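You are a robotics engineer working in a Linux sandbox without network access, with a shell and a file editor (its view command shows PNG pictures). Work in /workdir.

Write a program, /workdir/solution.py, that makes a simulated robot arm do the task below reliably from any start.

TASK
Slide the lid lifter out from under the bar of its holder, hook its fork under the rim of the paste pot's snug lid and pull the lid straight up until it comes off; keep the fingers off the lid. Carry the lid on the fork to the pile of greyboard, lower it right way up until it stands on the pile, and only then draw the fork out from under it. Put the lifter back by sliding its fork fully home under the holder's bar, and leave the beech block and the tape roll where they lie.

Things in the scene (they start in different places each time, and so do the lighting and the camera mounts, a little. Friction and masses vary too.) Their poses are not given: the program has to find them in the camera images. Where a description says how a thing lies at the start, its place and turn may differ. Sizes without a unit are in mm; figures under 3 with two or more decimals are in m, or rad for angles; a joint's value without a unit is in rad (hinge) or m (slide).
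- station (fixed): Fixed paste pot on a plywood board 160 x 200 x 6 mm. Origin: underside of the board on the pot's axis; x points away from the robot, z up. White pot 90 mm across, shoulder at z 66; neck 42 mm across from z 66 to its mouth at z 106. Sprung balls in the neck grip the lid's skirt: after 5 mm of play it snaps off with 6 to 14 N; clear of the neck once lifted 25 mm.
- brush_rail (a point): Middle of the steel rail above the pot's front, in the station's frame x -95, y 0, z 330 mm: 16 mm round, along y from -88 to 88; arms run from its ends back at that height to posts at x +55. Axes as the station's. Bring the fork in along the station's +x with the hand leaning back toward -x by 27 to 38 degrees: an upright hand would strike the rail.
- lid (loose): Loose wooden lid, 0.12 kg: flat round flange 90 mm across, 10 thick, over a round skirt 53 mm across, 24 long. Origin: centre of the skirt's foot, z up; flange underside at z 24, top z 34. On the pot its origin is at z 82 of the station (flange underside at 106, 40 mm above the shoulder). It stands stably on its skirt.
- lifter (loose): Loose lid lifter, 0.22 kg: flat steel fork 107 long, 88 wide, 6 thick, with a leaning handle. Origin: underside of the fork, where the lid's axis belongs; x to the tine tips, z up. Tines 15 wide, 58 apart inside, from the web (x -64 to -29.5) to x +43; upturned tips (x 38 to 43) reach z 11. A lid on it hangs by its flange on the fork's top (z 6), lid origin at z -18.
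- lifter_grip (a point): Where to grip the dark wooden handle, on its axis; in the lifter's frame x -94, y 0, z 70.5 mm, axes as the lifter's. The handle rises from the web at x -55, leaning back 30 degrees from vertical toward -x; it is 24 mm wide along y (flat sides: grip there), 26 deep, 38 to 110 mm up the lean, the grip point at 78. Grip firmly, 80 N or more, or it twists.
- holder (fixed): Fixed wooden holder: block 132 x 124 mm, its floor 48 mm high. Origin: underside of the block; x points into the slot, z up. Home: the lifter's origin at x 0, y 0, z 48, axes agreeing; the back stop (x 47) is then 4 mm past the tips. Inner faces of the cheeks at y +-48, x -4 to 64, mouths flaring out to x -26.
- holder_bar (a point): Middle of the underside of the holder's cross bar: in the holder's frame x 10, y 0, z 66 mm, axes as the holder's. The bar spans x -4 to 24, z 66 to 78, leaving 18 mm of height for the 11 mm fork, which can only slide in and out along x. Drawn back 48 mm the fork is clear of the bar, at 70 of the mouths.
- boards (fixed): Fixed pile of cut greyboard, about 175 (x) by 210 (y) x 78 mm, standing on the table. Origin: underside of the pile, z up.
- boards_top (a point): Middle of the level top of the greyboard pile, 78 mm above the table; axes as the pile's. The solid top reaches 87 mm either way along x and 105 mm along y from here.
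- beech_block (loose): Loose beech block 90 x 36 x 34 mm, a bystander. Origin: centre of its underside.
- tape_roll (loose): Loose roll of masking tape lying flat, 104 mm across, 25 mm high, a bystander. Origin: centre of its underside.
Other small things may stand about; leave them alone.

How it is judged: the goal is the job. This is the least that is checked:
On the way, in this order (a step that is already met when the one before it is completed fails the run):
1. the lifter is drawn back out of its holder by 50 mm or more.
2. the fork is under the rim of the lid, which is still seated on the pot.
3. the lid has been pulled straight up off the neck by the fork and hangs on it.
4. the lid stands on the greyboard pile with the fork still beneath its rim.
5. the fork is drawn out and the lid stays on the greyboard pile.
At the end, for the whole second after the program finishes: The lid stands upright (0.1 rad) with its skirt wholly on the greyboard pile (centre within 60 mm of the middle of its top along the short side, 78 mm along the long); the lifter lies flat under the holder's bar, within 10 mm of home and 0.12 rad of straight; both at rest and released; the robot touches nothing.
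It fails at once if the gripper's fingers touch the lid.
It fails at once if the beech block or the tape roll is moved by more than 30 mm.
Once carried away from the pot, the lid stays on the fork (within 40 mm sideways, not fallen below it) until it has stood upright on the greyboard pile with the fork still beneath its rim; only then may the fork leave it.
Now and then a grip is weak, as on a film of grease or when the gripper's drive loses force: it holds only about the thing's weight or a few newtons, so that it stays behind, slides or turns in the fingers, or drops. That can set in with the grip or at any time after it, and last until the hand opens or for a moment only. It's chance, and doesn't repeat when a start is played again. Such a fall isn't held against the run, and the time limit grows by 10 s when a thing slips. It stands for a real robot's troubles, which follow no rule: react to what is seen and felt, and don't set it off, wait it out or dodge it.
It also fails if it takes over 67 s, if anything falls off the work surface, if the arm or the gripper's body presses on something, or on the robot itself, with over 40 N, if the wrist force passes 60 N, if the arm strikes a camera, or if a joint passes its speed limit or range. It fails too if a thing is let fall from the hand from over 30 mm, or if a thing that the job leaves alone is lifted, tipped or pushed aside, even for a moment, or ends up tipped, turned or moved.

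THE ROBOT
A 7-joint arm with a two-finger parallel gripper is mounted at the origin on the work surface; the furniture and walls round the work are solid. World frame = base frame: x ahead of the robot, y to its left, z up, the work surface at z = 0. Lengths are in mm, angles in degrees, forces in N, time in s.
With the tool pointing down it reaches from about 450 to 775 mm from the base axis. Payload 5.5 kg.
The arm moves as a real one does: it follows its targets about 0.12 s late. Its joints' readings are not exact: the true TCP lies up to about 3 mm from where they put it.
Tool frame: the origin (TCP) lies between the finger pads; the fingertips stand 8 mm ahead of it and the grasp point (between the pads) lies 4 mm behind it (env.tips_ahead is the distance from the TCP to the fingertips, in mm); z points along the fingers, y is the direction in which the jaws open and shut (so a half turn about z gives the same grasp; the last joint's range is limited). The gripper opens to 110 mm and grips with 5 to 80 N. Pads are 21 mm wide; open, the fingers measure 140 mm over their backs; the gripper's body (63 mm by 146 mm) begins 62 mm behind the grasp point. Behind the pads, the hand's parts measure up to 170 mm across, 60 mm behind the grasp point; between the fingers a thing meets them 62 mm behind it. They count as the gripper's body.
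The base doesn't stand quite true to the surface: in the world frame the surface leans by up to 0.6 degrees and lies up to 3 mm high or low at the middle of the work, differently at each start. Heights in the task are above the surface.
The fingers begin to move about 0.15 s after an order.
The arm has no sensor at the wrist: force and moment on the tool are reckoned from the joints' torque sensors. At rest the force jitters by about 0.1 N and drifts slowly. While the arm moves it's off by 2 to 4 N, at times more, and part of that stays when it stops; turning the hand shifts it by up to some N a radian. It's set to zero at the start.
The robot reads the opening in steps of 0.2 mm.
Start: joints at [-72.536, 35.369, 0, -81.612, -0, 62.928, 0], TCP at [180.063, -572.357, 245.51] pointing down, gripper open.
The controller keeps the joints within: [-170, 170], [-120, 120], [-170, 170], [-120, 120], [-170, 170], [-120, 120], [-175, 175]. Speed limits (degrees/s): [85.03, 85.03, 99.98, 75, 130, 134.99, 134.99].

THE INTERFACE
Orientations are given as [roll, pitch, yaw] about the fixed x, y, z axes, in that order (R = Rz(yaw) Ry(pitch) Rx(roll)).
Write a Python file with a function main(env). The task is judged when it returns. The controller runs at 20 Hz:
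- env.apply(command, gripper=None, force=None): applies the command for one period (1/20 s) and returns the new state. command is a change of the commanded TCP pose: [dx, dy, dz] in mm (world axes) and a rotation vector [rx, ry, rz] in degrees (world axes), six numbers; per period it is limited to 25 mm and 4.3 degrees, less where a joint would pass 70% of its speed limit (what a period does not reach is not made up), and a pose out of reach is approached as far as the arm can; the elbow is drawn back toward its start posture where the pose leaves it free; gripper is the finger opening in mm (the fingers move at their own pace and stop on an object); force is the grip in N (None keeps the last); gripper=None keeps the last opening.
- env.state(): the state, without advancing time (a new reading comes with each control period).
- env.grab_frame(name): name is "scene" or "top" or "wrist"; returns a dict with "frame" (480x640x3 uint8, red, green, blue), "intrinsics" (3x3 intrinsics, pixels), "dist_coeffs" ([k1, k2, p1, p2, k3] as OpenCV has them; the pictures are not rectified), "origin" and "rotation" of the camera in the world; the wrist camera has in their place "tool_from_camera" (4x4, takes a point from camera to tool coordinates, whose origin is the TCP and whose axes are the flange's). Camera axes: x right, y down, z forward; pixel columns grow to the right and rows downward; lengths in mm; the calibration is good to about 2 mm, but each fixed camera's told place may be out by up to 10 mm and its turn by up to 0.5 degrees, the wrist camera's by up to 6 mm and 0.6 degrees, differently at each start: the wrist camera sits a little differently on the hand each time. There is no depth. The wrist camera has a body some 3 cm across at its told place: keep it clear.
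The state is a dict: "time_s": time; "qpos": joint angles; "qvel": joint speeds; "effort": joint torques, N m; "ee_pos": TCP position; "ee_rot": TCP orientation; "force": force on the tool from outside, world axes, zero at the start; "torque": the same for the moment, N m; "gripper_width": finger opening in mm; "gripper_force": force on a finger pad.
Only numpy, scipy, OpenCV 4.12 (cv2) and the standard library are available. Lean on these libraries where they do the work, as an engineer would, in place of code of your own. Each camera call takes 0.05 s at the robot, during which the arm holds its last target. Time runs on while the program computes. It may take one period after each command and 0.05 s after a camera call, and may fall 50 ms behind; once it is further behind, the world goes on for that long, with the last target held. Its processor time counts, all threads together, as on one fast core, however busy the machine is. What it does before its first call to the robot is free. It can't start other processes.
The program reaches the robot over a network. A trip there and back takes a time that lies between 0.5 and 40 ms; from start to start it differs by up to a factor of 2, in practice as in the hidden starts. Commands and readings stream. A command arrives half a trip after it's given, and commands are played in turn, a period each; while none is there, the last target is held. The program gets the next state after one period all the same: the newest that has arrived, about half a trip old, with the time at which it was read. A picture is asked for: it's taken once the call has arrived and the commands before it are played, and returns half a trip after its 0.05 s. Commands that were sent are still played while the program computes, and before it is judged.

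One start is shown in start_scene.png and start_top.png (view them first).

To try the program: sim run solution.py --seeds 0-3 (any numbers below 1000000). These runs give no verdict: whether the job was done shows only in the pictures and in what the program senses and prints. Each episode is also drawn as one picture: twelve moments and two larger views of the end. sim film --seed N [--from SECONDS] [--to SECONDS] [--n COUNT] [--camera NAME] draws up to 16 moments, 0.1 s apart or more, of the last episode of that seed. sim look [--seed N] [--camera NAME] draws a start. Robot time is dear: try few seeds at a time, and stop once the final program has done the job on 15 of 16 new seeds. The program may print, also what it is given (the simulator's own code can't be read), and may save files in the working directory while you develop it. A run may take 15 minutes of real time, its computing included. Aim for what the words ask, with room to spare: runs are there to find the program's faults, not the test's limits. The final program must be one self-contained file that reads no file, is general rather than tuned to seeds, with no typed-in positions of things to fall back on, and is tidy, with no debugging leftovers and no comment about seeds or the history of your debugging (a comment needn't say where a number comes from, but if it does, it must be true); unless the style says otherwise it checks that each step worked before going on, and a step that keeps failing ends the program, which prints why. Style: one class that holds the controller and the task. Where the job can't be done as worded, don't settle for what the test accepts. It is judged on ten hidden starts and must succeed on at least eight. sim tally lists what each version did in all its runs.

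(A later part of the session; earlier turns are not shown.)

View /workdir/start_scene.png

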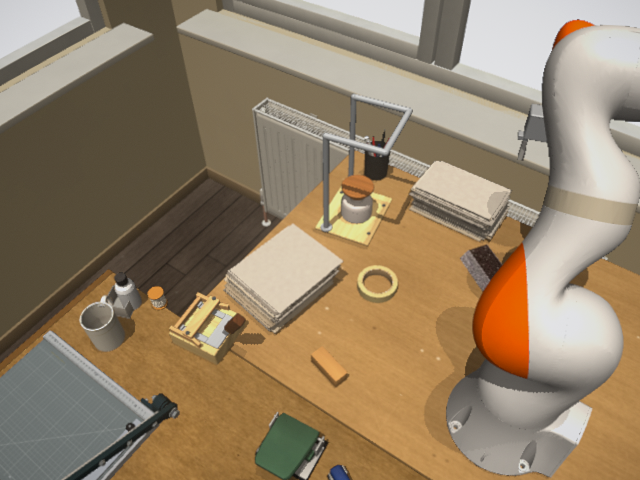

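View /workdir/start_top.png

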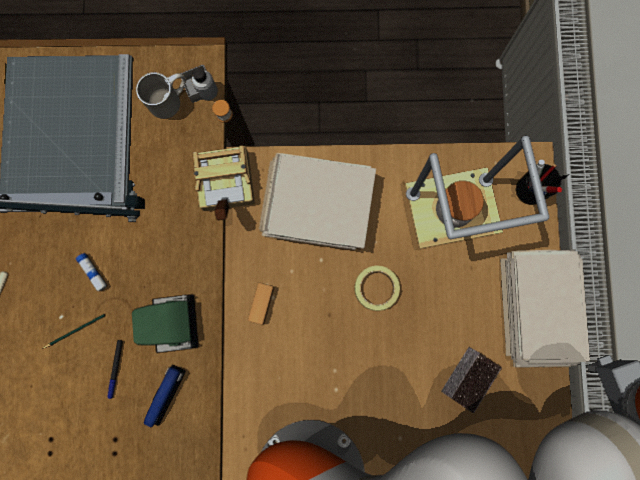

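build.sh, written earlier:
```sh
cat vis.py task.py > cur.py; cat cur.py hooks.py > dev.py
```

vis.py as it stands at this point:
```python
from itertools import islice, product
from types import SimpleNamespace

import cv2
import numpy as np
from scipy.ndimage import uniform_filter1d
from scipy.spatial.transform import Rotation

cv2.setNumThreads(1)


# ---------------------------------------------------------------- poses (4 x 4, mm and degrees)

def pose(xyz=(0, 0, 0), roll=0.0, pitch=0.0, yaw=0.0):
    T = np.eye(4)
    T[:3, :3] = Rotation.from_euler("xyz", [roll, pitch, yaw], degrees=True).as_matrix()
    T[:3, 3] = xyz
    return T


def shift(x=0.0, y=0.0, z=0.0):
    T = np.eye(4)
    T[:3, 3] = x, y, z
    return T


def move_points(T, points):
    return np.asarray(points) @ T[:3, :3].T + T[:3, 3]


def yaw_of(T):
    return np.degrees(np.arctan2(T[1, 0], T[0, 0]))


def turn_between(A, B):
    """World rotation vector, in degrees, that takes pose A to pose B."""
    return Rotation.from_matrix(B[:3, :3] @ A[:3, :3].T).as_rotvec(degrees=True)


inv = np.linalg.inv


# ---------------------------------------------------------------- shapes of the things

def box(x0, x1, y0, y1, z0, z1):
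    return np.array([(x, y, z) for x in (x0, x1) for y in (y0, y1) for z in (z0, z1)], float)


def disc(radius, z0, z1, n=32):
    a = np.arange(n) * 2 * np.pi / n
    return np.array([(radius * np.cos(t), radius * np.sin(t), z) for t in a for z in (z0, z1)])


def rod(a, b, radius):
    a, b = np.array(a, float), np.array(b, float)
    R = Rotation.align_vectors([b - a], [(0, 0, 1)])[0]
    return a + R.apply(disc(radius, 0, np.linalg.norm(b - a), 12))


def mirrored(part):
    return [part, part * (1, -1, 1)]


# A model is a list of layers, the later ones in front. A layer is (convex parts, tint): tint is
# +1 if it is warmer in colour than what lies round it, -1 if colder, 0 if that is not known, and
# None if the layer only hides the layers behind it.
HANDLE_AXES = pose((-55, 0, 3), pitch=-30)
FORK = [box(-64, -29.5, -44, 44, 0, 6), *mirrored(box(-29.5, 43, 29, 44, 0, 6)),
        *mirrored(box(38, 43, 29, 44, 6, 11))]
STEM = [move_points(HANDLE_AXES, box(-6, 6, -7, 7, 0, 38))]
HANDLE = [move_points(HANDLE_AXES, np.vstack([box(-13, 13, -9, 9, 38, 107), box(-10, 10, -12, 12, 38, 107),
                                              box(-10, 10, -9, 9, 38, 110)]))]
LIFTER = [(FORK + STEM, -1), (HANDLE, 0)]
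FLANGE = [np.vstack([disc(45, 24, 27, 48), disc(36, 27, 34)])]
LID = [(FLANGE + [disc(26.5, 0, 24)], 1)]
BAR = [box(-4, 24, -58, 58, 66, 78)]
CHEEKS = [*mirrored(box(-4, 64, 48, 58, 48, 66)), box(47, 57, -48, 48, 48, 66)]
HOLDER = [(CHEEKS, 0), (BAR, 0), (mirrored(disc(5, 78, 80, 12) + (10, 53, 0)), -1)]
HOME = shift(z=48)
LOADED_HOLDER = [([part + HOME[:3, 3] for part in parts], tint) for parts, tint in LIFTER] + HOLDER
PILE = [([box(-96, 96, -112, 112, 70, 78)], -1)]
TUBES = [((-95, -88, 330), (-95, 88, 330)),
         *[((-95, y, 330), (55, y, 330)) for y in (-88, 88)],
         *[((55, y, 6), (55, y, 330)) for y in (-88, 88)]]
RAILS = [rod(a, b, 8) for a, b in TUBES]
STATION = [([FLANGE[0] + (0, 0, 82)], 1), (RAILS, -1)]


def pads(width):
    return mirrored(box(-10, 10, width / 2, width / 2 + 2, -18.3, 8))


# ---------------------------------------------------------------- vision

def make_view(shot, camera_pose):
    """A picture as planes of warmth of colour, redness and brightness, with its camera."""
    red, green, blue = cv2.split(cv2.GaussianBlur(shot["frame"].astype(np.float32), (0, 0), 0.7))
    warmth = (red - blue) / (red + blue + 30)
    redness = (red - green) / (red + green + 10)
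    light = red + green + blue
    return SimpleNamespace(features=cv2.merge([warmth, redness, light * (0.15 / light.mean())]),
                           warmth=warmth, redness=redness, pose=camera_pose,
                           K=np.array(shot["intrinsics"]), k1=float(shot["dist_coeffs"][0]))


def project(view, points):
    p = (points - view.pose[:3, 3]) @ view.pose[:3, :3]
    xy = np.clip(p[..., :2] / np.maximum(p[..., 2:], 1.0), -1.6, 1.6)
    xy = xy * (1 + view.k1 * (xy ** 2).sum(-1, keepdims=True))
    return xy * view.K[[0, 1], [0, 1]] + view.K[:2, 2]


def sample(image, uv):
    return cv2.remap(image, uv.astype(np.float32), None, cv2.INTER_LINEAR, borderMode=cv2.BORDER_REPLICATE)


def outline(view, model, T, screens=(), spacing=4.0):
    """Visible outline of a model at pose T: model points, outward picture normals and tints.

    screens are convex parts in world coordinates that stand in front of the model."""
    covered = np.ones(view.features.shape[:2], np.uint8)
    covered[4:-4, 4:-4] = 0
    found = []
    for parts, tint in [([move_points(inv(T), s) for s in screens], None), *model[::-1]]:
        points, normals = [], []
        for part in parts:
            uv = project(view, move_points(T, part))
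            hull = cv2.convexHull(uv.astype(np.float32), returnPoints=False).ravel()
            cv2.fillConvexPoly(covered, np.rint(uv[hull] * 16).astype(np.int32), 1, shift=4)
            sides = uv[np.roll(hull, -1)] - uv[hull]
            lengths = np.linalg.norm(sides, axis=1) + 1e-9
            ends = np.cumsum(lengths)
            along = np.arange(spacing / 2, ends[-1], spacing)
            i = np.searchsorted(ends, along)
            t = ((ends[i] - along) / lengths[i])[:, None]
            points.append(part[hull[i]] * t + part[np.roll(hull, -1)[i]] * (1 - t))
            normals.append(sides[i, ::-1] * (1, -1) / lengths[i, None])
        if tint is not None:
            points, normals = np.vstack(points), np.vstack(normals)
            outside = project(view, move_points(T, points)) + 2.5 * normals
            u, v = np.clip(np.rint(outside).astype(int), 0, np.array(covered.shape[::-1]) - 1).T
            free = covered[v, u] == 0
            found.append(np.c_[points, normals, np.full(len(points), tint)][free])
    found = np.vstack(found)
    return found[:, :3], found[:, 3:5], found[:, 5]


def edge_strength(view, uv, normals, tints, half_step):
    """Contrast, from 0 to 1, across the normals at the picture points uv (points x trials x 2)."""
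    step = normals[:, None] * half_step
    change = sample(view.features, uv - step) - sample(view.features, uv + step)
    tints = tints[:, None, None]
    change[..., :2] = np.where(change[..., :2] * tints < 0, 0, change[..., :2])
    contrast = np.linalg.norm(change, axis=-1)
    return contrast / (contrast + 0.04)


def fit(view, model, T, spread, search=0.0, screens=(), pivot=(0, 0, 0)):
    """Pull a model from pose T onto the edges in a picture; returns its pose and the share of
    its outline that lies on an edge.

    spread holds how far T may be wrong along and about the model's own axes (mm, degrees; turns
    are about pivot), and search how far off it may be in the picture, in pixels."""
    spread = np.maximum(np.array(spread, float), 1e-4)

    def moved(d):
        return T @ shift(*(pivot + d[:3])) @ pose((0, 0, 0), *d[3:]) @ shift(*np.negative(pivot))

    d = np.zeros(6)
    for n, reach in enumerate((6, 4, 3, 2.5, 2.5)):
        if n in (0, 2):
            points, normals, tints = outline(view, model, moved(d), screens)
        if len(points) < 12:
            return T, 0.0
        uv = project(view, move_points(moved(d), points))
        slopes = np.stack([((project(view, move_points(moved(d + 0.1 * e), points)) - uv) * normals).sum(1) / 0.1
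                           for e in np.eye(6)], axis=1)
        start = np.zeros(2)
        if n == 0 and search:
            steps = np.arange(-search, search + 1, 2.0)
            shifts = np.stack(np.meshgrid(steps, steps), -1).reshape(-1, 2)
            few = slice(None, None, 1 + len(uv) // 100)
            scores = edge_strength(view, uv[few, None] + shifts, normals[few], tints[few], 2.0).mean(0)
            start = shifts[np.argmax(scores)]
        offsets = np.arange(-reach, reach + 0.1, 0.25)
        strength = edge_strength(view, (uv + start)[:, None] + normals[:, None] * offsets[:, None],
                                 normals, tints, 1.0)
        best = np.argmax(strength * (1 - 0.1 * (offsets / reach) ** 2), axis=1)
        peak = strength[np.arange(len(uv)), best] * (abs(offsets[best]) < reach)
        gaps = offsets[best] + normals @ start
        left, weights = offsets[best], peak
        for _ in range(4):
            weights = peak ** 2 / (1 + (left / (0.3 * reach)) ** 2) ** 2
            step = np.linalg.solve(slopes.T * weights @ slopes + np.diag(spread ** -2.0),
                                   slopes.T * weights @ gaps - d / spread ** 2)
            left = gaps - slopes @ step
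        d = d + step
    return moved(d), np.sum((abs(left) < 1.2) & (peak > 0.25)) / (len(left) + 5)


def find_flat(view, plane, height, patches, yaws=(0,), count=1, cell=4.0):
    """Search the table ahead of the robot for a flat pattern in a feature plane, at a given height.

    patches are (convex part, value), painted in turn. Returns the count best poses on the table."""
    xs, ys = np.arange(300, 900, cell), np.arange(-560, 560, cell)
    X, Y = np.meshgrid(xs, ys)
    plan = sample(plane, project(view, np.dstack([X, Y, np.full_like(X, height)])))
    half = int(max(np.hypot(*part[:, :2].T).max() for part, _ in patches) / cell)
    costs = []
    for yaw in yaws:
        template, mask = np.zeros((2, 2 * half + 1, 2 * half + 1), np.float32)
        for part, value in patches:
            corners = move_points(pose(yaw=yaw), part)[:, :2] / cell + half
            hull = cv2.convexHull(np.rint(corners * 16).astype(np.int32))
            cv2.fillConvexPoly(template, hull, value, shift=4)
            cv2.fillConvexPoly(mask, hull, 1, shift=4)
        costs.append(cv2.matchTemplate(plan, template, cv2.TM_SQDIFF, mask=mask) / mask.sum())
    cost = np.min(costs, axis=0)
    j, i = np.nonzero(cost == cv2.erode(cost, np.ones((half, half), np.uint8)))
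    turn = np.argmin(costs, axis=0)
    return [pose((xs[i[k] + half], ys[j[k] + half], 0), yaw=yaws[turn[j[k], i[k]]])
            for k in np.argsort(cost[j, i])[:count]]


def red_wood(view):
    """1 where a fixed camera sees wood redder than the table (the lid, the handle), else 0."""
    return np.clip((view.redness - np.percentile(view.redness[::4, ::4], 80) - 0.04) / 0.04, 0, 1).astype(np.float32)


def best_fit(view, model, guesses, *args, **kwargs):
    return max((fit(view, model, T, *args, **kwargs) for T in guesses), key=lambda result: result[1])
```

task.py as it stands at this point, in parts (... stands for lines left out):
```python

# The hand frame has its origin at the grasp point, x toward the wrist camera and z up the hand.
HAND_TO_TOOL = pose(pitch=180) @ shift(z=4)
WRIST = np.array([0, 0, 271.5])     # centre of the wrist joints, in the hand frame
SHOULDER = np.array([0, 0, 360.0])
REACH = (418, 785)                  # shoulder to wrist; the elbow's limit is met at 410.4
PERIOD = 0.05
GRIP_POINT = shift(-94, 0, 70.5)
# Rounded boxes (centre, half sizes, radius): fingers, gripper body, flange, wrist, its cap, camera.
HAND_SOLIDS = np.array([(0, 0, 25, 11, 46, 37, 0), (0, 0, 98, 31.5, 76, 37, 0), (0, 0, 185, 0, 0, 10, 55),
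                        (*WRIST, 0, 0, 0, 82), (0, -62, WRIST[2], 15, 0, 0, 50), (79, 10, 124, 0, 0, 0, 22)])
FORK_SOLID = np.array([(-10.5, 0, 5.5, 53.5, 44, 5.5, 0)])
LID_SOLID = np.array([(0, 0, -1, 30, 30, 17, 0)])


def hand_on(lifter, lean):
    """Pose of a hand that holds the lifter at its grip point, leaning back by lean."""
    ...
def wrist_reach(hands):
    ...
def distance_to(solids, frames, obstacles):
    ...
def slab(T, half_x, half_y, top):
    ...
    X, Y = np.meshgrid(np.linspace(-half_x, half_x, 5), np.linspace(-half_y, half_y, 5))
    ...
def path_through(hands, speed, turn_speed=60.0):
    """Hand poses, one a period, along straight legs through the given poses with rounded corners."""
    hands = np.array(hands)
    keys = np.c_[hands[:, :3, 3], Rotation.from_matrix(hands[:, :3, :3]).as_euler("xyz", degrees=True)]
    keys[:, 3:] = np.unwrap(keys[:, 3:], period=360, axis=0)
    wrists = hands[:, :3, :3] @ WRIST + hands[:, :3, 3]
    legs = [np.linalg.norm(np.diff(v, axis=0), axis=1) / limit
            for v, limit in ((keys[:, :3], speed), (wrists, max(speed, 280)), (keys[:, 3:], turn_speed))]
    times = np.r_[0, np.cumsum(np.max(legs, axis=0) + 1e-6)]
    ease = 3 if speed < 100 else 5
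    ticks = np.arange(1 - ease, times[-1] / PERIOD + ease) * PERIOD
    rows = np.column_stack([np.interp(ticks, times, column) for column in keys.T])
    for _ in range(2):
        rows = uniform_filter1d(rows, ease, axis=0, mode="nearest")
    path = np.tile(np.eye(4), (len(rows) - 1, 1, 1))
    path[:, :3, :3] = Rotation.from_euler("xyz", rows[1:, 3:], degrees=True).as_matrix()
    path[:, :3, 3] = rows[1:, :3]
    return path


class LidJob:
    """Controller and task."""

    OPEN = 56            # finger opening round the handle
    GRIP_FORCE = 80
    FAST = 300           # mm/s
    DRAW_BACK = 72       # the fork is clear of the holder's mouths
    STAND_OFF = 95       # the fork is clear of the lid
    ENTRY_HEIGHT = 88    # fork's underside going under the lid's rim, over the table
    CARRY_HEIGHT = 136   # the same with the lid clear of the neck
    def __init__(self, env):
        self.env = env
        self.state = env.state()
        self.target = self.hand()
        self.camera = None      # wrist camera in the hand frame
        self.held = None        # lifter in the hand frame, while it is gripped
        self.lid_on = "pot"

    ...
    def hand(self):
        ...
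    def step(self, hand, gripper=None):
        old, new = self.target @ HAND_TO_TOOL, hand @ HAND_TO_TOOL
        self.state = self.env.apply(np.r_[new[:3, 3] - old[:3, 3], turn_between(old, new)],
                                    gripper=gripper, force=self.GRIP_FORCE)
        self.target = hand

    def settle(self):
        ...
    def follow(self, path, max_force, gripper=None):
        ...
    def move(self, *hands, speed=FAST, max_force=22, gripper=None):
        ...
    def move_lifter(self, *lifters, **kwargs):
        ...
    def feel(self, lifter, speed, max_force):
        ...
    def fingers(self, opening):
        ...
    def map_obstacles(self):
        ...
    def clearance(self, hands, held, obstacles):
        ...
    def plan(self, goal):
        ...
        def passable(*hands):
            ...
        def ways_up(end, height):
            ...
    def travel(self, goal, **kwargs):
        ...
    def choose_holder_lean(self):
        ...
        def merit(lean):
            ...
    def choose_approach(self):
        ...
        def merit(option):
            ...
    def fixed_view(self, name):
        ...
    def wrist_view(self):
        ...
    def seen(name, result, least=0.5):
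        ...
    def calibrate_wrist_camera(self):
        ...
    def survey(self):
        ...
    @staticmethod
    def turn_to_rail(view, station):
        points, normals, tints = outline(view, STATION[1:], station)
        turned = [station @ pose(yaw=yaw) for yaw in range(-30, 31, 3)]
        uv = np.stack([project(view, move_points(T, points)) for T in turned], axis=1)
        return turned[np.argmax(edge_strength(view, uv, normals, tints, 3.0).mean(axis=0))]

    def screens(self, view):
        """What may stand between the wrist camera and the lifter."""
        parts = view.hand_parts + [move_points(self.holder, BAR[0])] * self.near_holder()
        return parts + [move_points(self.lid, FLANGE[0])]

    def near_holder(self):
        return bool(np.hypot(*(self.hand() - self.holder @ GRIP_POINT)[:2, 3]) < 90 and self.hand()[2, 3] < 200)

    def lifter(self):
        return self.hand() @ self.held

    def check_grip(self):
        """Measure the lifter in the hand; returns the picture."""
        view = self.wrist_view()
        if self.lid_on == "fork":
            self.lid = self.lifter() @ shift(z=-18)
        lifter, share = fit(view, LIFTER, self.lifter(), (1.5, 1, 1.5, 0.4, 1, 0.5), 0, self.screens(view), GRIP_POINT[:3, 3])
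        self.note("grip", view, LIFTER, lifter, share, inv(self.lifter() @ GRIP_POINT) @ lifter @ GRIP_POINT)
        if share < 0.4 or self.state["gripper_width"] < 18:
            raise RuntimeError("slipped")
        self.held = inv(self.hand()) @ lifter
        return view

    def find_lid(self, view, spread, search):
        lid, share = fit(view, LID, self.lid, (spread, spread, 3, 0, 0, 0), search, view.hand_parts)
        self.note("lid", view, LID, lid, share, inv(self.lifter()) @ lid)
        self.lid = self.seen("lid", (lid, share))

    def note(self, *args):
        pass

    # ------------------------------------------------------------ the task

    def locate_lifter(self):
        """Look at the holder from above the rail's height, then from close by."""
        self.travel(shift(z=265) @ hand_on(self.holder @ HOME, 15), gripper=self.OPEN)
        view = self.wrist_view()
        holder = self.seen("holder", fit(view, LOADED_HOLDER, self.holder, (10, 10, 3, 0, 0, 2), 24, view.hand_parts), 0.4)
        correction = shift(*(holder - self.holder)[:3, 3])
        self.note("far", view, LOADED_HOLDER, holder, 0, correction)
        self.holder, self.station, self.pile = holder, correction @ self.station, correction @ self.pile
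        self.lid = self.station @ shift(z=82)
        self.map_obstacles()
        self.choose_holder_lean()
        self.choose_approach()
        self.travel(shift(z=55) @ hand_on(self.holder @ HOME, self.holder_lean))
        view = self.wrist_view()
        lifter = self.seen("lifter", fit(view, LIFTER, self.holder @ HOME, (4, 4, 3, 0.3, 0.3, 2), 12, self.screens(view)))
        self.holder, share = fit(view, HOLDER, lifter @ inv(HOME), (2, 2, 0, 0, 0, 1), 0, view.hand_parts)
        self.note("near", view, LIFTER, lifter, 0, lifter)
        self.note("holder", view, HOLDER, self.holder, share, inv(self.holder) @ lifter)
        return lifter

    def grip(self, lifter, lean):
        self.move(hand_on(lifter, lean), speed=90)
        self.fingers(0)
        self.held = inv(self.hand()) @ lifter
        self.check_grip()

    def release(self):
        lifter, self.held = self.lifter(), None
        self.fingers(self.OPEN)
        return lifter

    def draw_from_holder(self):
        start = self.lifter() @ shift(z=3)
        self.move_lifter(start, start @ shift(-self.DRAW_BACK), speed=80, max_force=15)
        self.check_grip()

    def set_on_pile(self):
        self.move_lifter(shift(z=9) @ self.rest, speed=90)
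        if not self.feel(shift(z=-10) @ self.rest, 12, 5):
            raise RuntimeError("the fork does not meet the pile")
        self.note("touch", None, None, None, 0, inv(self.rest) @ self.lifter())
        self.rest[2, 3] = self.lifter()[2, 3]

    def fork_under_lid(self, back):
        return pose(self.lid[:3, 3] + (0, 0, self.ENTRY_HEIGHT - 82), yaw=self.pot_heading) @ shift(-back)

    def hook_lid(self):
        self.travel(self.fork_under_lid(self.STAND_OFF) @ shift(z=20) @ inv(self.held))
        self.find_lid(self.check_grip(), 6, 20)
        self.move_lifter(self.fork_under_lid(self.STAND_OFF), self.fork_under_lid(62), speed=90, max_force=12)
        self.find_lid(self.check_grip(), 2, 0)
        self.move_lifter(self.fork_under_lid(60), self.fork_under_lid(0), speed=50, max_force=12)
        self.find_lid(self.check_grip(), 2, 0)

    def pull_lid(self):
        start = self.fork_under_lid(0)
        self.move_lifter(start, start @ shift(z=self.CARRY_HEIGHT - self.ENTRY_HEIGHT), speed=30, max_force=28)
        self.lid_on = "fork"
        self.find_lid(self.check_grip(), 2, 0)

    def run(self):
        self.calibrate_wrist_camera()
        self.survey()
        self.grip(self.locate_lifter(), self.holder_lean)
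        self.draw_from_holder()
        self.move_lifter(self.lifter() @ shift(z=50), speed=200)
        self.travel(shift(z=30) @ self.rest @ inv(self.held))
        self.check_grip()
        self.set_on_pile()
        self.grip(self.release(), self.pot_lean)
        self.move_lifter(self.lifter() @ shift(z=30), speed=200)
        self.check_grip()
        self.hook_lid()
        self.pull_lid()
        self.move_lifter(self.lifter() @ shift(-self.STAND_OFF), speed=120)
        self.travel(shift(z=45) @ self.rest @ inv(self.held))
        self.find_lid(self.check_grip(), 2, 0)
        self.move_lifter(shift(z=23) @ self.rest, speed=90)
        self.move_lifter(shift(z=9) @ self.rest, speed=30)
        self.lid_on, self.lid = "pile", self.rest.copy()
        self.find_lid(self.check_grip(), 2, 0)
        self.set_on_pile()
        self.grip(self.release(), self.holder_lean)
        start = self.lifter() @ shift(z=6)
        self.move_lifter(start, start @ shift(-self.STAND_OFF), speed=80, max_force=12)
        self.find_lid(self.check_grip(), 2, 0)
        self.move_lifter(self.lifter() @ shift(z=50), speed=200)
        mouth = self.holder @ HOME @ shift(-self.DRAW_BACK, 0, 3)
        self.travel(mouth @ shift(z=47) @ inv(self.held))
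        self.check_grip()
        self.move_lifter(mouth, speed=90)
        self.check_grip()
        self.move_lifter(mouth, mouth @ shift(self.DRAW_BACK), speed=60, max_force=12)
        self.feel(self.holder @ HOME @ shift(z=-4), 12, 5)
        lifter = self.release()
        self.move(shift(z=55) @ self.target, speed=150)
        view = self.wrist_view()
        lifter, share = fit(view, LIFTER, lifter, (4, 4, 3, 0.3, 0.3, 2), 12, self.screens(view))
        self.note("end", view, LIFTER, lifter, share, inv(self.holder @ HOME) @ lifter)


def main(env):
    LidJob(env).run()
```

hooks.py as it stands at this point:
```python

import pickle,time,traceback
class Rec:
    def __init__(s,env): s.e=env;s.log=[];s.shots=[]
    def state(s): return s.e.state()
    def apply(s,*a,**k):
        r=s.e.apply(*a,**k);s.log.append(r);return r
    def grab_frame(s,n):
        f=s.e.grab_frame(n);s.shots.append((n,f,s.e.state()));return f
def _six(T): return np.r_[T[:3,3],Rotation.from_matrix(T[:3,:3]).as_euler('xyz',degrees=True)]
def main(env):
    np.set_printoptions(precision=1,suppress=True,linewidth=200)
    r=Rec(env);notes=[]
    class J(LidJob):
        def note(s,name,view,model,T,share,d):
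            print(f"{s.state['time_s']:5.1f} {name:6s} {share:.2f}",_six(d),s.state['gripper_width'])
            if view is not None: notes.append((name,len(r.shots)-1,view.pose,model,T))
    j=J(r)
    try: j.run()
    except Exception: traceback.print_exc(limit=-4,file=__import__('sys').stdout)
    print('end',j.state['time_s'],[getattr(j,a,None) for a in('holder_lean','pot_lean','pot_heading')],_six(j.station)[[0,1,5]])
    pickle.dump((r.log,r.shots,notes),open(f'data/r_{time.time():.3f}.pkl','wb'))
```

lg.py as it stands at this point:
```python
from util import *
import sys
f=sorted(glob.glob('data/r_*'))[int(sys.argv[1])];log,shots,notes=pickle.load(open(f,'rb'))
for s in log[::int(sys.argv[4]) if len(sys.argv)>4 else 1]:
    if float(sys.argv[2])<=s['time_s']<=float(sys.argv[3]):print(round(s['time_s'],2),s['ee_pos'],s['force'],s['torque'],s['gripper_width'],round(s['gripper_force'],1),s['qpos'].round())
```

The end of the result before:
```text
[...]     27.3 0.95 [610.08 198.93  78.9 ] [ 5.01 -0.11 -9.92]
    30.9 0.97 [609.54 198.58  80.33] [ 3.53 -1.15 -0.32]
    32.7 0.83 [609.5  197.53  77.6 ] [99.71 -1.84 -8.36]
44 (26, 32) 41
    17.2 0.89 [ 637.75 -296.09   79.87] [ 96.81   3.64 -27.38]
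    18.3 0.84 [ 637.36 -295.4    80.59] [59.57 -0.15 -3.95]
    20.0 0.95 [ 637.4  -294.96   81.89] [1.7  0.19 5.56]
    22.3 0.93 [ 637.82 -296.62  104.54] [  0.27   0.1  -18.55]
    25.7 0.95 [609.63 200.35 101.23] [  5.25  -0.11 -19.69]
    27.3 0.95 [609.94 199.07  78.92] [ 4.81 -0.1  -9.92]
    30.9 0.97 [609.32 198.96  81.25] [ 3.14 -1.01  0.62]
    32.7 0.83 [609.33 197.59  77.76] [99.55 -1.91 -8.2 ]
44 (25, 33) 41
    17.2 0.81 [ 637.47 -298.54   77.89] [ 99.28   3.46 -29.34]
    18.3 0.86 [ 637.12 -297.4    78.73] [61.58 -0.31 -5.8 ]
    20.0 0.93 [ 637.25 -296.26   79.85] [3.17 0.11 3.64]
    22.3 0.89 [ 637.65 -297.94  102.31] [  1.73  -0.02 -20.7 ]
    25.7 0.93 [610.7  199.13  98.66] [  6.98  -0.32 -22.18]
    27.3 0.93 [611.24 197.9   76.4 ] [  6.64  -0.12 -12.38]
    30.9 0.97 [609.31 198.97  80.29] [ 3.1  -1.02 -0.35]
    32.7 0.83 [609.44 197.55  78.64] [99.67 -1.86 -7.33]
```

```bash
cd /workdir; python3 - <<'E'
s=open('vis.py').read()
s=s.replace("disc(45, 24, 27, 48), disc(36, 27, 34)","disc(44.5, 27, 31, 48), disc(41, 24, 34)")
s=s.replace('''def turn_between''','''def pitch_of(T):
    return np.degrees(np.arctan2(-T[2, 0], T[2, 2]))


def turn_between''')
open('vis.py','w').write(s)
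s=open('task.py').read()
a=s.index("    def screens(self")
s=s[:a]+'''    def screens(self, view):
        """What may stand between the wrist camera and the lifter."""
        parts = view.hand_parts + [move_points(self.lid, FLANGE[0])]
        return parts + [move_points(self.holder, BAR[0])] if self.depth_in_holder() is not None else parts

    def look_for_lid(self, view, guesses, search):
        lid, share = best_fit(view, LID, guesses, (4, 4, 2, 0, 0, 0), search, view.hand_parts)
        self.note("lid", view, LID, lid, share, inv(self.lifter()) @ lid)
        if share > 0.6:
            self.lid = lid
        return share > 0.6

    def look_at_loose_lifter(self, search=10):
        view = self.wrist_view()
        result = fit(view, LIFTER, self.loose, (4, 4, 2, 0.3, 0.3, 2), search, self.screens(view))
        self.note("loose", view, LIFTER, *result, inv(self.loose) @ result[0])
        self.loose = self.seen("lifter", result)
        return view

    def track_lifter(self, view):
        """Measure how the lifter sits in the fingers, where it can turn about the grip and slide."""
        hand, screens = self.hand(), self.screens(view)
        grasp = inv(self.held)[:3, 3]

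        def turned(angles, search):
            guesses = [hand @ pose(pitch=angle) @ self.held for angle in angles]
            return best_fit(view, LIFTER, guesses, (3, 1, 3, 0.4, 3, 0.5), search, screens, grasp)

        steady = fit(view, LIFTER, hand @ self.held, (0.4, 0.7, 0.3, 0.3, 0.15, 0.4), 0, screens, grasp)
        moved = turned((0, 3.5, 7), 0)
        if max(steady[1], moved[1]) < 0.6:
            moved = max(moved, turned(np.arange(-6, 70, 5) - self.droop(), 10), key=lambda result: result[1])
        lifter, share = moved if moved[1] > steady[1] + 0.1 else steady
        self.note("grip", view, LIFTER, lifter, share, pose(pitch=-self.lean) @ inv(hand) @ lifter @ GRIP_POINT, steady[1], moved[1])
        if share < 0.4:
            self.held = pose(pitch=HANGING - self.droop()) @ self.held
        else:
            self.held = inv(hand) @ lifter

    def check(self, lid_search=None):
        """Look at the lifter in the hand, and at the lid if asked; fail if either is not as it should be."""
        if self.state["gripper_width"] < 15:
            self.held = None
            raise RuntimeError("the lifter has left the fingers")
        view = self.wrist_view()
        found = lid_search is None or self.look_for_lid(view, self.lid_guesses(), lid_search)
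        self.track_lifter(view)
        found = found or self.look_for_lid(view, self.lid_guesses(), 20)
        if self.slipped():
            raise RuntimeError("the lifter has slipped in the fingers")
        if not found:
            raise RuntimeError("the lid is not where it should be")

    def lid_guesses(self):
        return [self.lifter() @ ON_FORK, self.lid] if self.lid_on == "fork" else [self.lid]

    def note(self, *args):
        pass

    # ------------------------------------------------------------ what is known of the lifter

    def lifter(self):
        return self.loose if self.held is None else self.hand() @ self.held

    def droop(self):
        return pitch_of(self.held) - self.lean

    def slipped(self):
        slide = np.linalg.norm((self.held @ GRIP_POINT)[:3, 3])
        return not -4 < self.droop() < 8 or slide > 9

    def depth_at(self, place, length, height):
        """How far the fork is drawn back from a place, or None if it is not in line with it and near."""
        tips = move_points(inv(place) @ self.lifter(), (43, 0, 0))
        return 43 - tips[0] if -20 < 43 - tips[0] < length and abs(tips[1]) < 15 and tips[2] < height else None

    def depth_in_holder(self):
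        return self.depth_at(self.holder @ HOME, self.DRAW_BACK + 25, 20)

    def under_lid(self, height):
        """Pose of a fork centred on the lid, height above the lid's foot."""
        heading = self.pot_heading if self.lid_on == "pot" else yaw_of(self.rest)
        return pose(self.lid[:3, 3] + (0, 0, height), yaw=heading)

    # ------------------------------------------------------------ the task

    def locate_lifter(self):
        """Look at the holder from above the rail's height, then from close by."""
        self.travel(shift(z=265) @ hand_on(self.holder @ HOME, 15), gripper=self.OPEN)
        view = self.wrist_view()
        holder = self.seen("holder", fit(view, LOADED_HOLDER, self.holder, (10, 10, 3, 0, 0, 2), 24, view.hand_parts), 0.4)
        correction = shift(*(holder - self.holder)[:3, 3])
        self.note("far", view, LOADED_HOLDER, holder, 0, correction)
        self.holder, self.station, self.pile = holder, correction @ self.station, correction @ self.pile
        self.lid, self.loose = self.station @ shift(z=82), holder @ HOME
        self.map_obstacles()
        self.choose_holder_lean()
        self.choose_approach()
        self.travel(shift(z=55) @ hand_on(self.loose, self.holder_lean))
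        view = self.look_at_loose_lifter()
        self.holder, share = fit(view, HOLDER, self.loose @ inv(HOME), (2, 2, 0, 0, 0, 1), 0, view.hand_parts)
        self.note("holder", view, HOLDER, self.holder, share, inv(self.holder) @ self.loose)

    def wanted_lean(self):
        at_holder = self.lid_on == "pile" or self.depth_in_holder() is not None
        return self.holder_lean if at_holder else self.pot_lean

    def grip(self):
        self.lean = self.wanted_lean()
        self.move(hand_on(self.loose, self.lean), speed=90)
        self.fingers(0)
        if not 20 < self.state["gripper_width"] < 28:
            self.fingers(self.OPEN)
            raise RuntimeError("the fingers did not close on the handle")
        view = self.wrist_view()
        lifter, share = fit(view, LIFTER, self.loose, (1.5, 2, 0.5, 0.3, 0.2, 1), 0, self.screens(view))
        self.note("closed", view, LIFTER, lifter, share, inv(self.loose) @ lifter)
        self.held = inv(self.hand()) @ lifter

    def level_on(self, place):
        """Stand the tips of a drooping fork on a place and, gripping lightly, swing it flat again."""
        grasp, hands = inv(self.held)[:3, 3], []
        for angle in np.linspace(self.droop(), 0, 6):
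            hand = place @ pose(pitch=-self.lean)
            hand[:3, 3] = move_points(place @ shift(43) @ pose(pitch=angle) @ shift(-43), grasp)
            hands.append(hand)
        if np.linalg.norm((hands[0] - self.target)[:3, 3]) > 60:
            self.travel(shift(z=25) @ hands[0])
        self.move(shift(z=3) @ hands[0], speed=120)
        self.grip_force = self.LIGHT_GRIP
        self.move(*hands, speed=95, max_force=30)
        self.grip_force = self.FIRM_GRIP
        self.held = inv(self.hand()) @ place

    def lay_down(self, place, uncertainty):
        """Lower the fork onto the surface of a place until it is felt, let go, and see how it lies."""
        if not self.feel(shift(z=-uncertainty - 3) @ place, 12, 5):
            raise RuntimeError("the fork does not meet the surface")
        self.note("touch", None, None, None, 0, inv(place) @ self.lifter())
        self.loose = pose(self.lifter()[:3, 3], yaw=yaw_of(self.lifter()))
        self.held = None
        self.fingers(self.OPEN)
        self.look_at_loose_lifter()

    def slide_to(self, place, back):
        """Bring the fork just over a surface, back from a place, and slide it there."""
        start = place @ shift(-back, 0, 3)
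        if abs(self.droop()) > 2:
            self.level_on(start @ shift(z=-2))
        else:
            if np.linalg.norm((start - self.lifter())[:3, 3]) > 60:
                self.travel(shift(z=45) @ start @ inv(self.held))
                self.check()
                if abs(self.droop()) > 2:
                    return self.slide_to(place, back)
            self.move_lifter(start, speed=120)
        self.move_lifter(start, place @ shift(z=3), speed=70, max_force=12)
        self.lay_down(place, 3)

    def draw_out(self, distance, lift):
        """Slide the fork back out from under the bar or the lid, and raise it to try the grip."""
        start = shift(z=lift) @ self.lifter()
        end = start @ shift(-distance)
        self.move_lifter(start, end, speed=80, max_force=15)
        self.move_lifter(shift(z=28) @ end, speed=150)

    def set_on_pile(self):
        """Lay the lifter on the middle of the pile; a lid on the fork comes to stand there first."""
        carrying = self.lid_on == "fork"
        if self.slipped():
            self.level_on(shift(z=6) @ self.rest)
        else:
            self.travel(shift(z=45) @ self.rest @ inv(self.held))
            self.check(8 if carrying else None)
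            self.move_lifter(shift(z=24) @ self.rest, speed=95)
        self.move_lifter(shift(z=8) @ self.rest, speed=35 if carrying else 95)
        if carrying:
            self.lid = self.rest.copy()
            if not self.look_for_lid(self.wrist_view(), [self.lid], 10):
                raise RuntimeError("the lid does not stand on the pile")
            self.lid_on = "pile"
        self.lay_down(self.rest, 8)
        self.rest[2, 3] = self.loose[2, 3]

    def hook_lid(self):
        """Slide the fork under the rim, steering by the wrist camera."""
        def fork(back, up=0):
            return self.under_lid(self.ENTRY_HEIGHT - 82 + up) @ shift(-back)

        if self.depth_at(fork(0), self.STAND_OFF - 5, 20) is None:
            self.move_lifter(shift(z=30) @ self.lifter(), speed=150)
            self.check()
            self.travel(fork(self.STAND_OFF, 20) @ inv(self.held))
            self.check(20)
            self.move_lifter(fork(self.STAND_OFF), fork(62), speed=95, max_force=12)
            self.check(4)
        for _ in range(4):
            back = max(-(inv(fork(0)) @ self.lifter())[0, 3], 0)
            self.move_lifter(fork(back), fork(0), speed=55, max_force=12)
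            self.check(4)
            x, y, z = (inv(fork(0)) @ self.lifter())[:3, 3]
            if abs(x) < 2 and abs(y) < 1.5 and abs(z) < 5 and abs(pitch_of(self.lifter())) < 2:
                return
        raise RuntimeError("the fork does not centre under the lid")

    def pull_lid(self):
        seated = self.lid
        self.move_lifter(shift(z=self.CARRY_HEIGHT - self.ENTRY_HEIGHT) @ self.lifter(), speed=30, max_force=30)
        self.lid_on = "fork"
        try:
            self.check(8)
        finally:
            if self.lid[2, 3] < seated[2, 3] + 25:
                self.lid_on = "pot"
        if self.lid_on == "pot":
            raise RuntimeError("the lid has not come off")

    def leave_station(self):
        back = self.depth_at(pose(self.station[:3, 3], yaw=self.pot_heading), self.STAND_OFF - 10, 200)
        if back is not None:
            way = move_points(pose(yaw=self.pot_heading), (back - self.STAND_OFF, 0, 0))
            self.move(shift(*way) @ self.target, speed=130)

    def put_home(self):
        back = self.depth_in_holder()
        self.slide_to(self.holder @ HOME, self.DRAW_BACK - 8 if back is None else min(back, self.DRAW_BACK - 8))

    def is_home(self):
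        error = inv(self.holder @ HOME) @ self.loose
        return np.linalg.norm(error[:3, 3]) < 5.5 and abs(yaw_of(error)) < 4

    def advance(self):
        """Do the next thing that the state of the lifter and the lid calls for."""
        if self.held is None:
            self.grip()
            if self.depth_in_holder() is not None and self.lid_on == "pot":
                self.draw_out(self.DRAW_BACK - self.depth_in_holder(), 3)
                self.check()
            elif self.lid_on == "pile" and self.depth_at(self.under_lid(0), 85, 20) is not None:
                self.draw_out(self.STAND_OFF - self.depth_at(self.under_lid(0), 85, 20), 5)
                self.check(6)
            return
        at_lid = None if self.lid_on == "fork" else self.depth_at(self.under_lid(0), 125 if self.lid_on == "pile" else 70, 20)
        if self.slipped() and self.depth_in_holder() is not None:
            self.put_home()
        elif self.slipped() and at_lid is not None:
            self.slide_to(self.under_lid(-16 if self.lid_on == "pot" else 0), at_lid)
        elif self.lid_on == "pile":
            self.put_home()
        elif self.lid_on == "pot" and self.lean == self.pot_lean and not self.slipped():
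            self.hook_lid()
            self.pull_lid()
        else:
            self.leave_station()
            self.set_on_pile()

    def run(self):
        self.calibrate_wrist_camera()
        self.survey()
        self.locate_lifter()
        failures = 0
        while not (self.lid_on == "pile" and self.held is None and self.is_home()):
            try:
                self.advance()
            except RuntimeError as trouble:
                print(f"{self.state['time_s']:.1f} s: {trouble}")
                failures += 1
                if failures > 3 or "left" in str(trouble):
                    raise
                if self.held is not None and "slipped" not in str(trouble):
                    self.track_lifter(self.wrist_view())
        self.move(shift(z=55) @ self.target, speed=150)


def main(env):
    LidJob(env).run()
'''
s=s.replace("    GRIP_FORCE = 80\n","    FIRM_GRIP, LIGHT_GRIP = 80, 15\n").replace("force=self.GRIP_FORCE","force=self.grip_force").replace("        self.camera = None ","        self.grip_force = self.FIRM_GRIP\n        self.camera = None ")
s=s.replace("GRIP_POINT = shift(-94, 0, 70.5)\n","GRIP_POINT = shift(-94, 0, 70.5)\nON_FORK = shift(z=-18)\nHANGING = 50                        # droop of a fork that swings freely about the grip\n")
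open('task.py','w').write(s)
s=open('hooks.py').read()
s=s.replace("def note(s,name,view,model,T,share,d):","def note(s,name,view,model,T,share,d,*x):").replace("_six(d),s.state['gripper_width'])","_six(d),*np.round(x,2))")
s=s.replace("file=__import__('sys').stdout)","file=__import__('sys').stdout);[r.grab_frame(n) for n in('wrist','top','scene')]")
s=s.replace("pickle.dump((r.log,r.shots,notes),open(f'data/r_{time.time():.3f}.pkl','wb'))","fn=f'data/r_{time.time():.3f}.pkl';print(fn);pickle.dump((r.log,r.shots,notes),open(fn,'wb'))")
open('hooks.py','w').write(s)
s=open('show.py').read()
s=s.replace("f=sorted(glob.glob('data/r_*'))[int(sys.argv[1])]","f=glob.glob(f'data/r_*{sys.argv[1]}.pkl')[0] if '.' in sys.argv[1] else sorted(glob.glob('data/r_*'))[int(sys.argv[1])]")
open('show.py','w').write(s)
s=open('lg.py').read()
s=s.replace("f=sorted(glob.glob('data/r_*'))[int(sys.argv[1])]","f=glob.glob(f'data/r_*{sys.argv[1]}.pkl')[0] if '.' in sys.argv[1] else sorted(glob.glob('data/r_*'))[int(sys.argv[1])]")
open('lg.py','w').write(s)
E
sh build.sh; sim run dev.py --seeds 1-4
```

```text
seed 1: ran (44.15 s, 0.64 s of it while the program computed)
  peaks (forces smoothed over 0.04 s; joint_speed as a share of its limit): {'wrist_N': 22.27, 'joint_speed': 0.68}
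  printed:
      2.6 far    0.00 [  9.  -15.1  -0.5   0.    0.    0. ]
      4.0 loose  0.85 [ 0.8 -0.8  0.3  0.  -0.2 -0.3]
      4.0 holder 0.49 [-0.5 -1.2 48.  -0.  -0.   0.2]
      5.5 closed 0.80 [-0.   0.2 -0.2 -0.  -0.1  0. ]
      7.7 grip   0.87 [ 0.1 -0.1 -0.5 -0.1 -0.1  0.1] 0.87 0.87
     12.4 grip   0.78 [ 0.1  0.3 -0.6 -0.2 -0.1 -0. ] 0.78 0.81
     15.0 touch  0.00 [ 0.2  0.3 -1.1  0.  -0.  -0. ]
     15.5 loose  0.87 [-0.1 -0.4 -0.7  0.2 -0.2  0.3]
     16.8 closed 0.95 [ 0.3 -0.3 -0.2  0.   0.1  0.2]
     17.7 grip   0.82 [ 0.4 -0.8 -0.1  0.1  0.1  0.2] 0.82 0.84
     19.0 lid    0.89 [ 89.6  -0.7 -28.7  -0.   -0.   78. ]
     19.0 grip   0.75 [ 0.7 -0.8 -0.2  0.1  0.2  0.1] 0.75 0.74
     20.2 lid    0.83 [62.4 -0.  -6.2 -0.  -0.  78. ]
     20.2 grip   0.69 [ 0.5 -0.9 -0.3  0.2  0.2  0. ] 0.69 0.76
     21.9 lid    0.95 [ 0.3  0.3 -5.7 -0.  -0.  78. ]
     21.9 grip   0.86 [ 2.2 -0.8 -2.3  0.2  0.2  0.2] 0.74 0.86
     23.9 lid    0.95 [ -0.3   0.3 -16.7  -0.   -0.   -0. ]
     23.9 grip   0.87 [ 1.9 -0.9 -2.4  0.2  0.2  0.2] 0.87 0.89
     26.6 lid    0.95 [  0.3   0.2 -17.3  -0.   -0.   -0. ]
     26.6 grip   0.80 [ 1.8 -0.9 -2.4  0.3  0.2  0.2] 0.8 0.84
     28.2 lid    0.95 [-0.1  0.  -9.2  0.  -0.  -0. ]
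     29.5 touch  0.00 [ 0.1  0.  -2.5  0.  -0.  -0. ]
     30.0 loose  0.80 [-0.   0.4  0.4  0.1  0.1  0.1]
     31.4 closed 0.74 [-1.9 -0.1  0.1 -0.  -0.1  0. ]
     33.9 lid    0.93 [ 95.3  -0.5 -32.7  -0.   -0.   -0.1]
     33.9 grip   0.72 [-1.6 -0.3  0.2 -0.1 -0.2  0.1] 0.72 0.78
     38.0 grip   0.77 [-1.4 -0.1  0.5 -0.1 -0.4  0.2] 0.77 0.86
     41.3 touch  0.00 [ 0.2 -0.2 -2.8 -0.  -0.  -0. ]
     41.8 loose  0.84 [ 0.2 -0.1  0.4 -0.2 -0.3 -0.1]
    end 42.8417 [20, 51, np.float64(-65.1853917740756)] [625.5 -43.   12.8]
    data/r_1799220905.408.pkl
seed 2: ran (42.34 s, 0.28 s of it while the program computed)
  peaks (forces smoothed over 0.04 s; joint_speed as a share of its limit): {'wrist_N': 15.07, 'joint_speed': 0.7}
  printed:
      3.2 far    0.00 [-7.9 -2.5 -1.6  0.   0.   0. ]
      4.7 loose  0.86 [ 0.5 -0.4  0.2  0.1 -0.1  0.1]
      4.7 holder 0.49 [-0.  -0.7 48.   0.   0.  -0.4]
      6.1 closed 0.73 [ 0.  -0.2 -0.1  0.1 -0.1  0. ]
      8.4 grip   0.74 [ 0.1 -0.4 -0.4  0.2 -0.1 -0.2] 0.74 0.71
     10.8 grip   0.82 [-0.  -0.7 -0.4  0.3 -0.1 -0. ] 0.82 0.88
     13.4 touch  0.00 [ 0.2 -0.  -2.5 -0.  -0.   0. ]
     13.9 loose  0.74 [ 0.2 -0.3  0.7  0.  -0.  -0.3]
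     15.5 closed 0.80 [-1.2  0.  -0.  -0.  -0.1 -0. ]
     16.3 grip   0.83 [-1.2  0.1 -0.   0.  -0.6  0.1] 0.83 0.89
     18.5 lid    0.80 [ 96.3  -2.2 -22.3   0.5  -0.1 -78. ]
     18.5 grip   0.71 [-1.2 -0.  -0.1  0.  -0.6 -0. ] 0.71 0.77
     19.7 lid    0.81 [ 60.1  -0.4  -3.    0.5  -0.1 -78. ]
     19.7 grip   0.79 [-0.6 -0.1 -4.   0.1 -2.2  0. ] 0.66 0.79
     21.3 lid    0.95 [  1.3   0.2  -5.2   0.5  -0.1 -78. ]
     21.3 grip   0.82 [-0.4 -0.3 -3.9  0.1 -2.2  0.1] 0.82 0.81
     23.3 lid    0.95 [  3.5   0.6 -17.8   0.    0.    0. ]
     23.3 grip   0.85 [-0.6 -0.5 -4.   0.2 -2.1  0.3] 0.85 0.84
     26.9 lid    0.95 [  4.3   0.5 -18.8   0.    0.    0. ]
     26.9 grip   0.80 [-0.6 -0.5 -4.   0.2 -2.2  0.3] 0.8 0.8
     28.5 lid    0.95 [ 2.1  0.4 -7.2 -0.  -0.5 -0. ]
     29.7 touch  0.00 [-0.7  0.3 -1.3  0.   0.9  0.1]
     30.2 loose  0.71 [-0.1  0.3 -1.3  0.1 -0.2  0.2]
     31.6 closed 0.64 [-0.5 -0.1  0.   0.  -0.1 -0.4]
     34.1 lid    0.91 [ 95.4  -1.5 -29.9  -0.1   0.1   0.1]
     34.1 grip   0.86 [-1.3  0.2  0.3 -0.  -1.8 -0.4] 0.65 0.86
     36.4 grip   0.84 [-1.3 -0.3  0.3 -0.2 -1.8 -0.3] 0.84 0.85
     39.5 touch  0.00 [0.1 0.3 0.4 0.1 0.3 0. ]
     40.0 loose  0.78 [ 1.1  0.6 -0.8  0.1 -0.2 -0.1]
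    end 41.025 [15, 51, np.float64(66.20097471697251)] [616.6 248.  -11.8]
    data/r_1799220900.186.pkl
seed 3: ran (46.96 s, 0.72 s of it while the program computed)
  peaks (forces smoothed over 0.04 s; joint_speed as a share of its limit): {'wrist_N': 14.35, 'joint_speed': 0.7}
  printed:
      2.6 far    0.00 [ 2.2 10.5 -1.4  0.   0.   0. ]
      5.2 loose  0.88 [ 0.9 -1.1 -0.5  0.  -0.1  0. ]
      5.2 holder 0.60 [ 0.9  0.8 48.  -0.   0.  -0.9]
      6.7 closed 0.74 [ 0.5  0.5 -0.   0.  -0.  -0.8]
      8.9 grip   0.79 [ 0.3  1.9  0.2  0.  -0.1 -0.9] 0.79 0.81
     13.5 grip   0.66 [ 0.5  1.5  0.   0.1 -0.1 -0.7] 0.66 0.67
     15.8 touch  0.00 [ 0.1  0.3  1.1  0.  -0.  -0. ]
     16.3 loose  0.71 [-1.   0.1 -1.9 -0.  -0.   0.3]
     18.3 closed 0.80 [-1.8  1.   0.1  0.  -0.1 -0.3]
     19.2 grip   0.69 [-2.   1.4 -0.1  0.  -0.1 -0.3] 0.69 0.74
     20.6 lid    0.86 [ 96.2   1.5 -26.   -0.    0.   78. ]
     20.6 grip   0.80 [-2.8  1.6  0.2  0.2 -0.6 -0.7] 0.7 0.8
     21.7 lid    0.85 [61.6 -0.3 -5.1 -0.   0.  78. ]
     21.7 grip   0.74 [-2.9  1.7  0.2  0.2 -0.6 -0.7] 0.74 0.75
     23.3 lid    0.95 [ 0.4  0.2 -5.7 -0.   0.  78. ]
     23.3 grip   0.79 [-2.8  1.6  0.2  0.3 -0.6 -0.6] 0.79 0.81
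     25.5 lid    0.95 [  2.5   0.5 -18.    0.    0.    0. ]
     25.5 grip   0.78 [-2.9  1.5  0.2  0.3 -0.6 -0.6] 0.78 0.81
     28.3 lid    0.95 [  2.9   0.7 -19.    0.    0.    0. ]
     28.3 grip   0.76 [-2.9  1.6  0.2  0.4 -0.6 -0.6] 0.76 0.79
     29.9 lid    0.95 [ 1.5  0.2 -6.4  0.  -0.  -0. ]
     31.0 touch  0.00 [ 0.2  0.1  0.7  0.  -0.  -0. ]
     31.5 loose  0.65 [ 0.5  0.8 -0.9 -0.   0.   1. ]
     33.4 closed 0.71 [ 2.   0.1 -0.2  0.  -0.  -0.5]
     36.0 lid    0.00 [ 95.   -0.8 -30.9   0.   -0.   -0.4]
     36.0 grip   0.74 [ 1.   1.5 -0.1 -0.  -1.8 -1.1] 0.62 0.74
     36.0 lid    0.00 [ 92.7   0.6 -36.8   0.    1.7   0.2]
    36.0 s: the lid is not where it should be
     36.0 grip   0.74 [ 1.   1.6 -0.1 -0.  -1.8 -1.2] 0.74 0.75
     41.0 grip   0.80 [ 0.6  1.4 -0.2  0.3 -1.7 -1.3] 0.8 0.81
     44.1 touch  0.00 [ 0.4 -0.   0.5 -0.  -0.1 -0. ]
     44.6 loose  0.78 [ 1.6  0.5 -0.9  0.  -0.1 -0.1]
    end 45.6417 [-15, 51, np.float64(-75.69455858554376)] [572.6 -70.    2.3]
    data/r_1799220903.782.pkl
seed 4: ran (40.47 s, 0.37 s of it while the program computed)
  peaks (forces smoothed over 0.04 s; joint_speed as a share of its limit): {'wrist_N': 11.6, 'joint_speed': 0.7}
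  printed:
      3.1 far    0.00 [10.4 -2.4  0.1  0.   0.   0. ]
      4.5 loose  0.83 [ 1.2 -0.6  0.6 -0.1 -0.1 -0.5]
      4.5 holder 0.45 [-0.8 -0.5 48.   0.  -0.   0.2]
      6.0 closed 0.77 [ 0.2  0.1  0.  -0.  -0.1  0.2]
      8.2 grip   0.89 [ 0.2  0.   0.  -0.1 -0.2  0.1] 0.89 0.93
     10.3 grip   0.75 [ 0.1  0.3  0.1 -0.1 -0.2 -0. ] 0.75 0.78
     12.7 touch  0.00 [ 0.1 -0.1  1.6 -0.  -0.  -0. ]
     13.1 loose  0.86 [ 0.2 -0.1  0.5 -0.2 -0.2 -0.2]
     14.7 closed 0.95 [-0.1  0.  -0.1  0.1  0.1  0. ]
     15.5 grip   0.82 [-0.  -0.3  0.3  0.1 -1.  -0. ] 0.82 0.82
     17.6 lid    0.93 [ 96.6   1.6 -21.9   1.1  -0.3 -78.1]
     17.6 grip   0.82 [ 0.  -0.4  0.2  0.2 -0.9 -0.1] 0.82 0.77
     18.6 lid    0.91 [ 63.1  -0.1  -2.1   1.1  -0.3 -78. ]
     18.6 grip   0.79 [ 0.2 -0.5  0.1  0.2 -0.9 -0.1] 0.79 0.76
     20.3 lid    0.95 [  1.2   0.1  -2.9   1.1  -0.3 -78. ]
     20.3 grip   0.85 [ 0.3 -0.5  0.1  0.2 -0.9 -0.1] 0.85 0.85
     22.3 lid    0.95 [  4.2   0.6 -17.8  -0.   -0.   -0. ]
     22.3 grip   0.86 [ 0.1 -0.6  0.1  0.1 -0.9 -0. ] 0.86 0.88
     25.6 lid    0.94 [  4.6   0.6 -18.5  -0.    0.   -0. ]
     25.6 grip   0.82 [ 0.1 -0.5  0.   0.1 -1.   0. ] 0.82 0.83
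     27.2 lid    0.95 [ 4.1  0.3 -6.9 -0.  -1.1 -0. ]
     28.3 touch  0.00 [-2.1  0.5 -2.5  0.1  2.1  0.1]
     28.8 loose  0.75 [2.5 0.3 0.9 0.  0.  0.2]
     30.2 closed 0.70 [-0.3  0.3  0.1 -0.1 -0.1 -0.1]
     32.8 lid    0.88 [ 95.6  -1.3 -31.3  -0.   -0.2  -0.2]
     32.8 grip   0.76 [-0.3  0.2  0.9 -0.3 -0.4  0. ] 0.76 0.78
     34.8 grip   0.92 [-1.4  0.1  0.8 -0.2 -1.3 -0. ] 0.82 0.92
     37.6 touch  0.00 [-0.1  0.7  0.6  0.2  0.3  0. ]
     38.1 loose  0.79 [ 1.2 -0.1 -0.3  0.1 -0.2  0.1]
    end 39.1583 [10, 51, np.float64(65.6752284327675)] [676.9 179.  -12.3]
    data/r_1799220901.280.pkl
seed 1 drawn, picture: /workdir/pics/film_22_1.png
seed 2 drawn, picture: /workdir/pics/film_22_2.png
seed 3 drawn, picture: /workdir/pics/film_22_3.png
seed 4 drawn, picture: /workdir/pics/film_22_4.png
4 run
```

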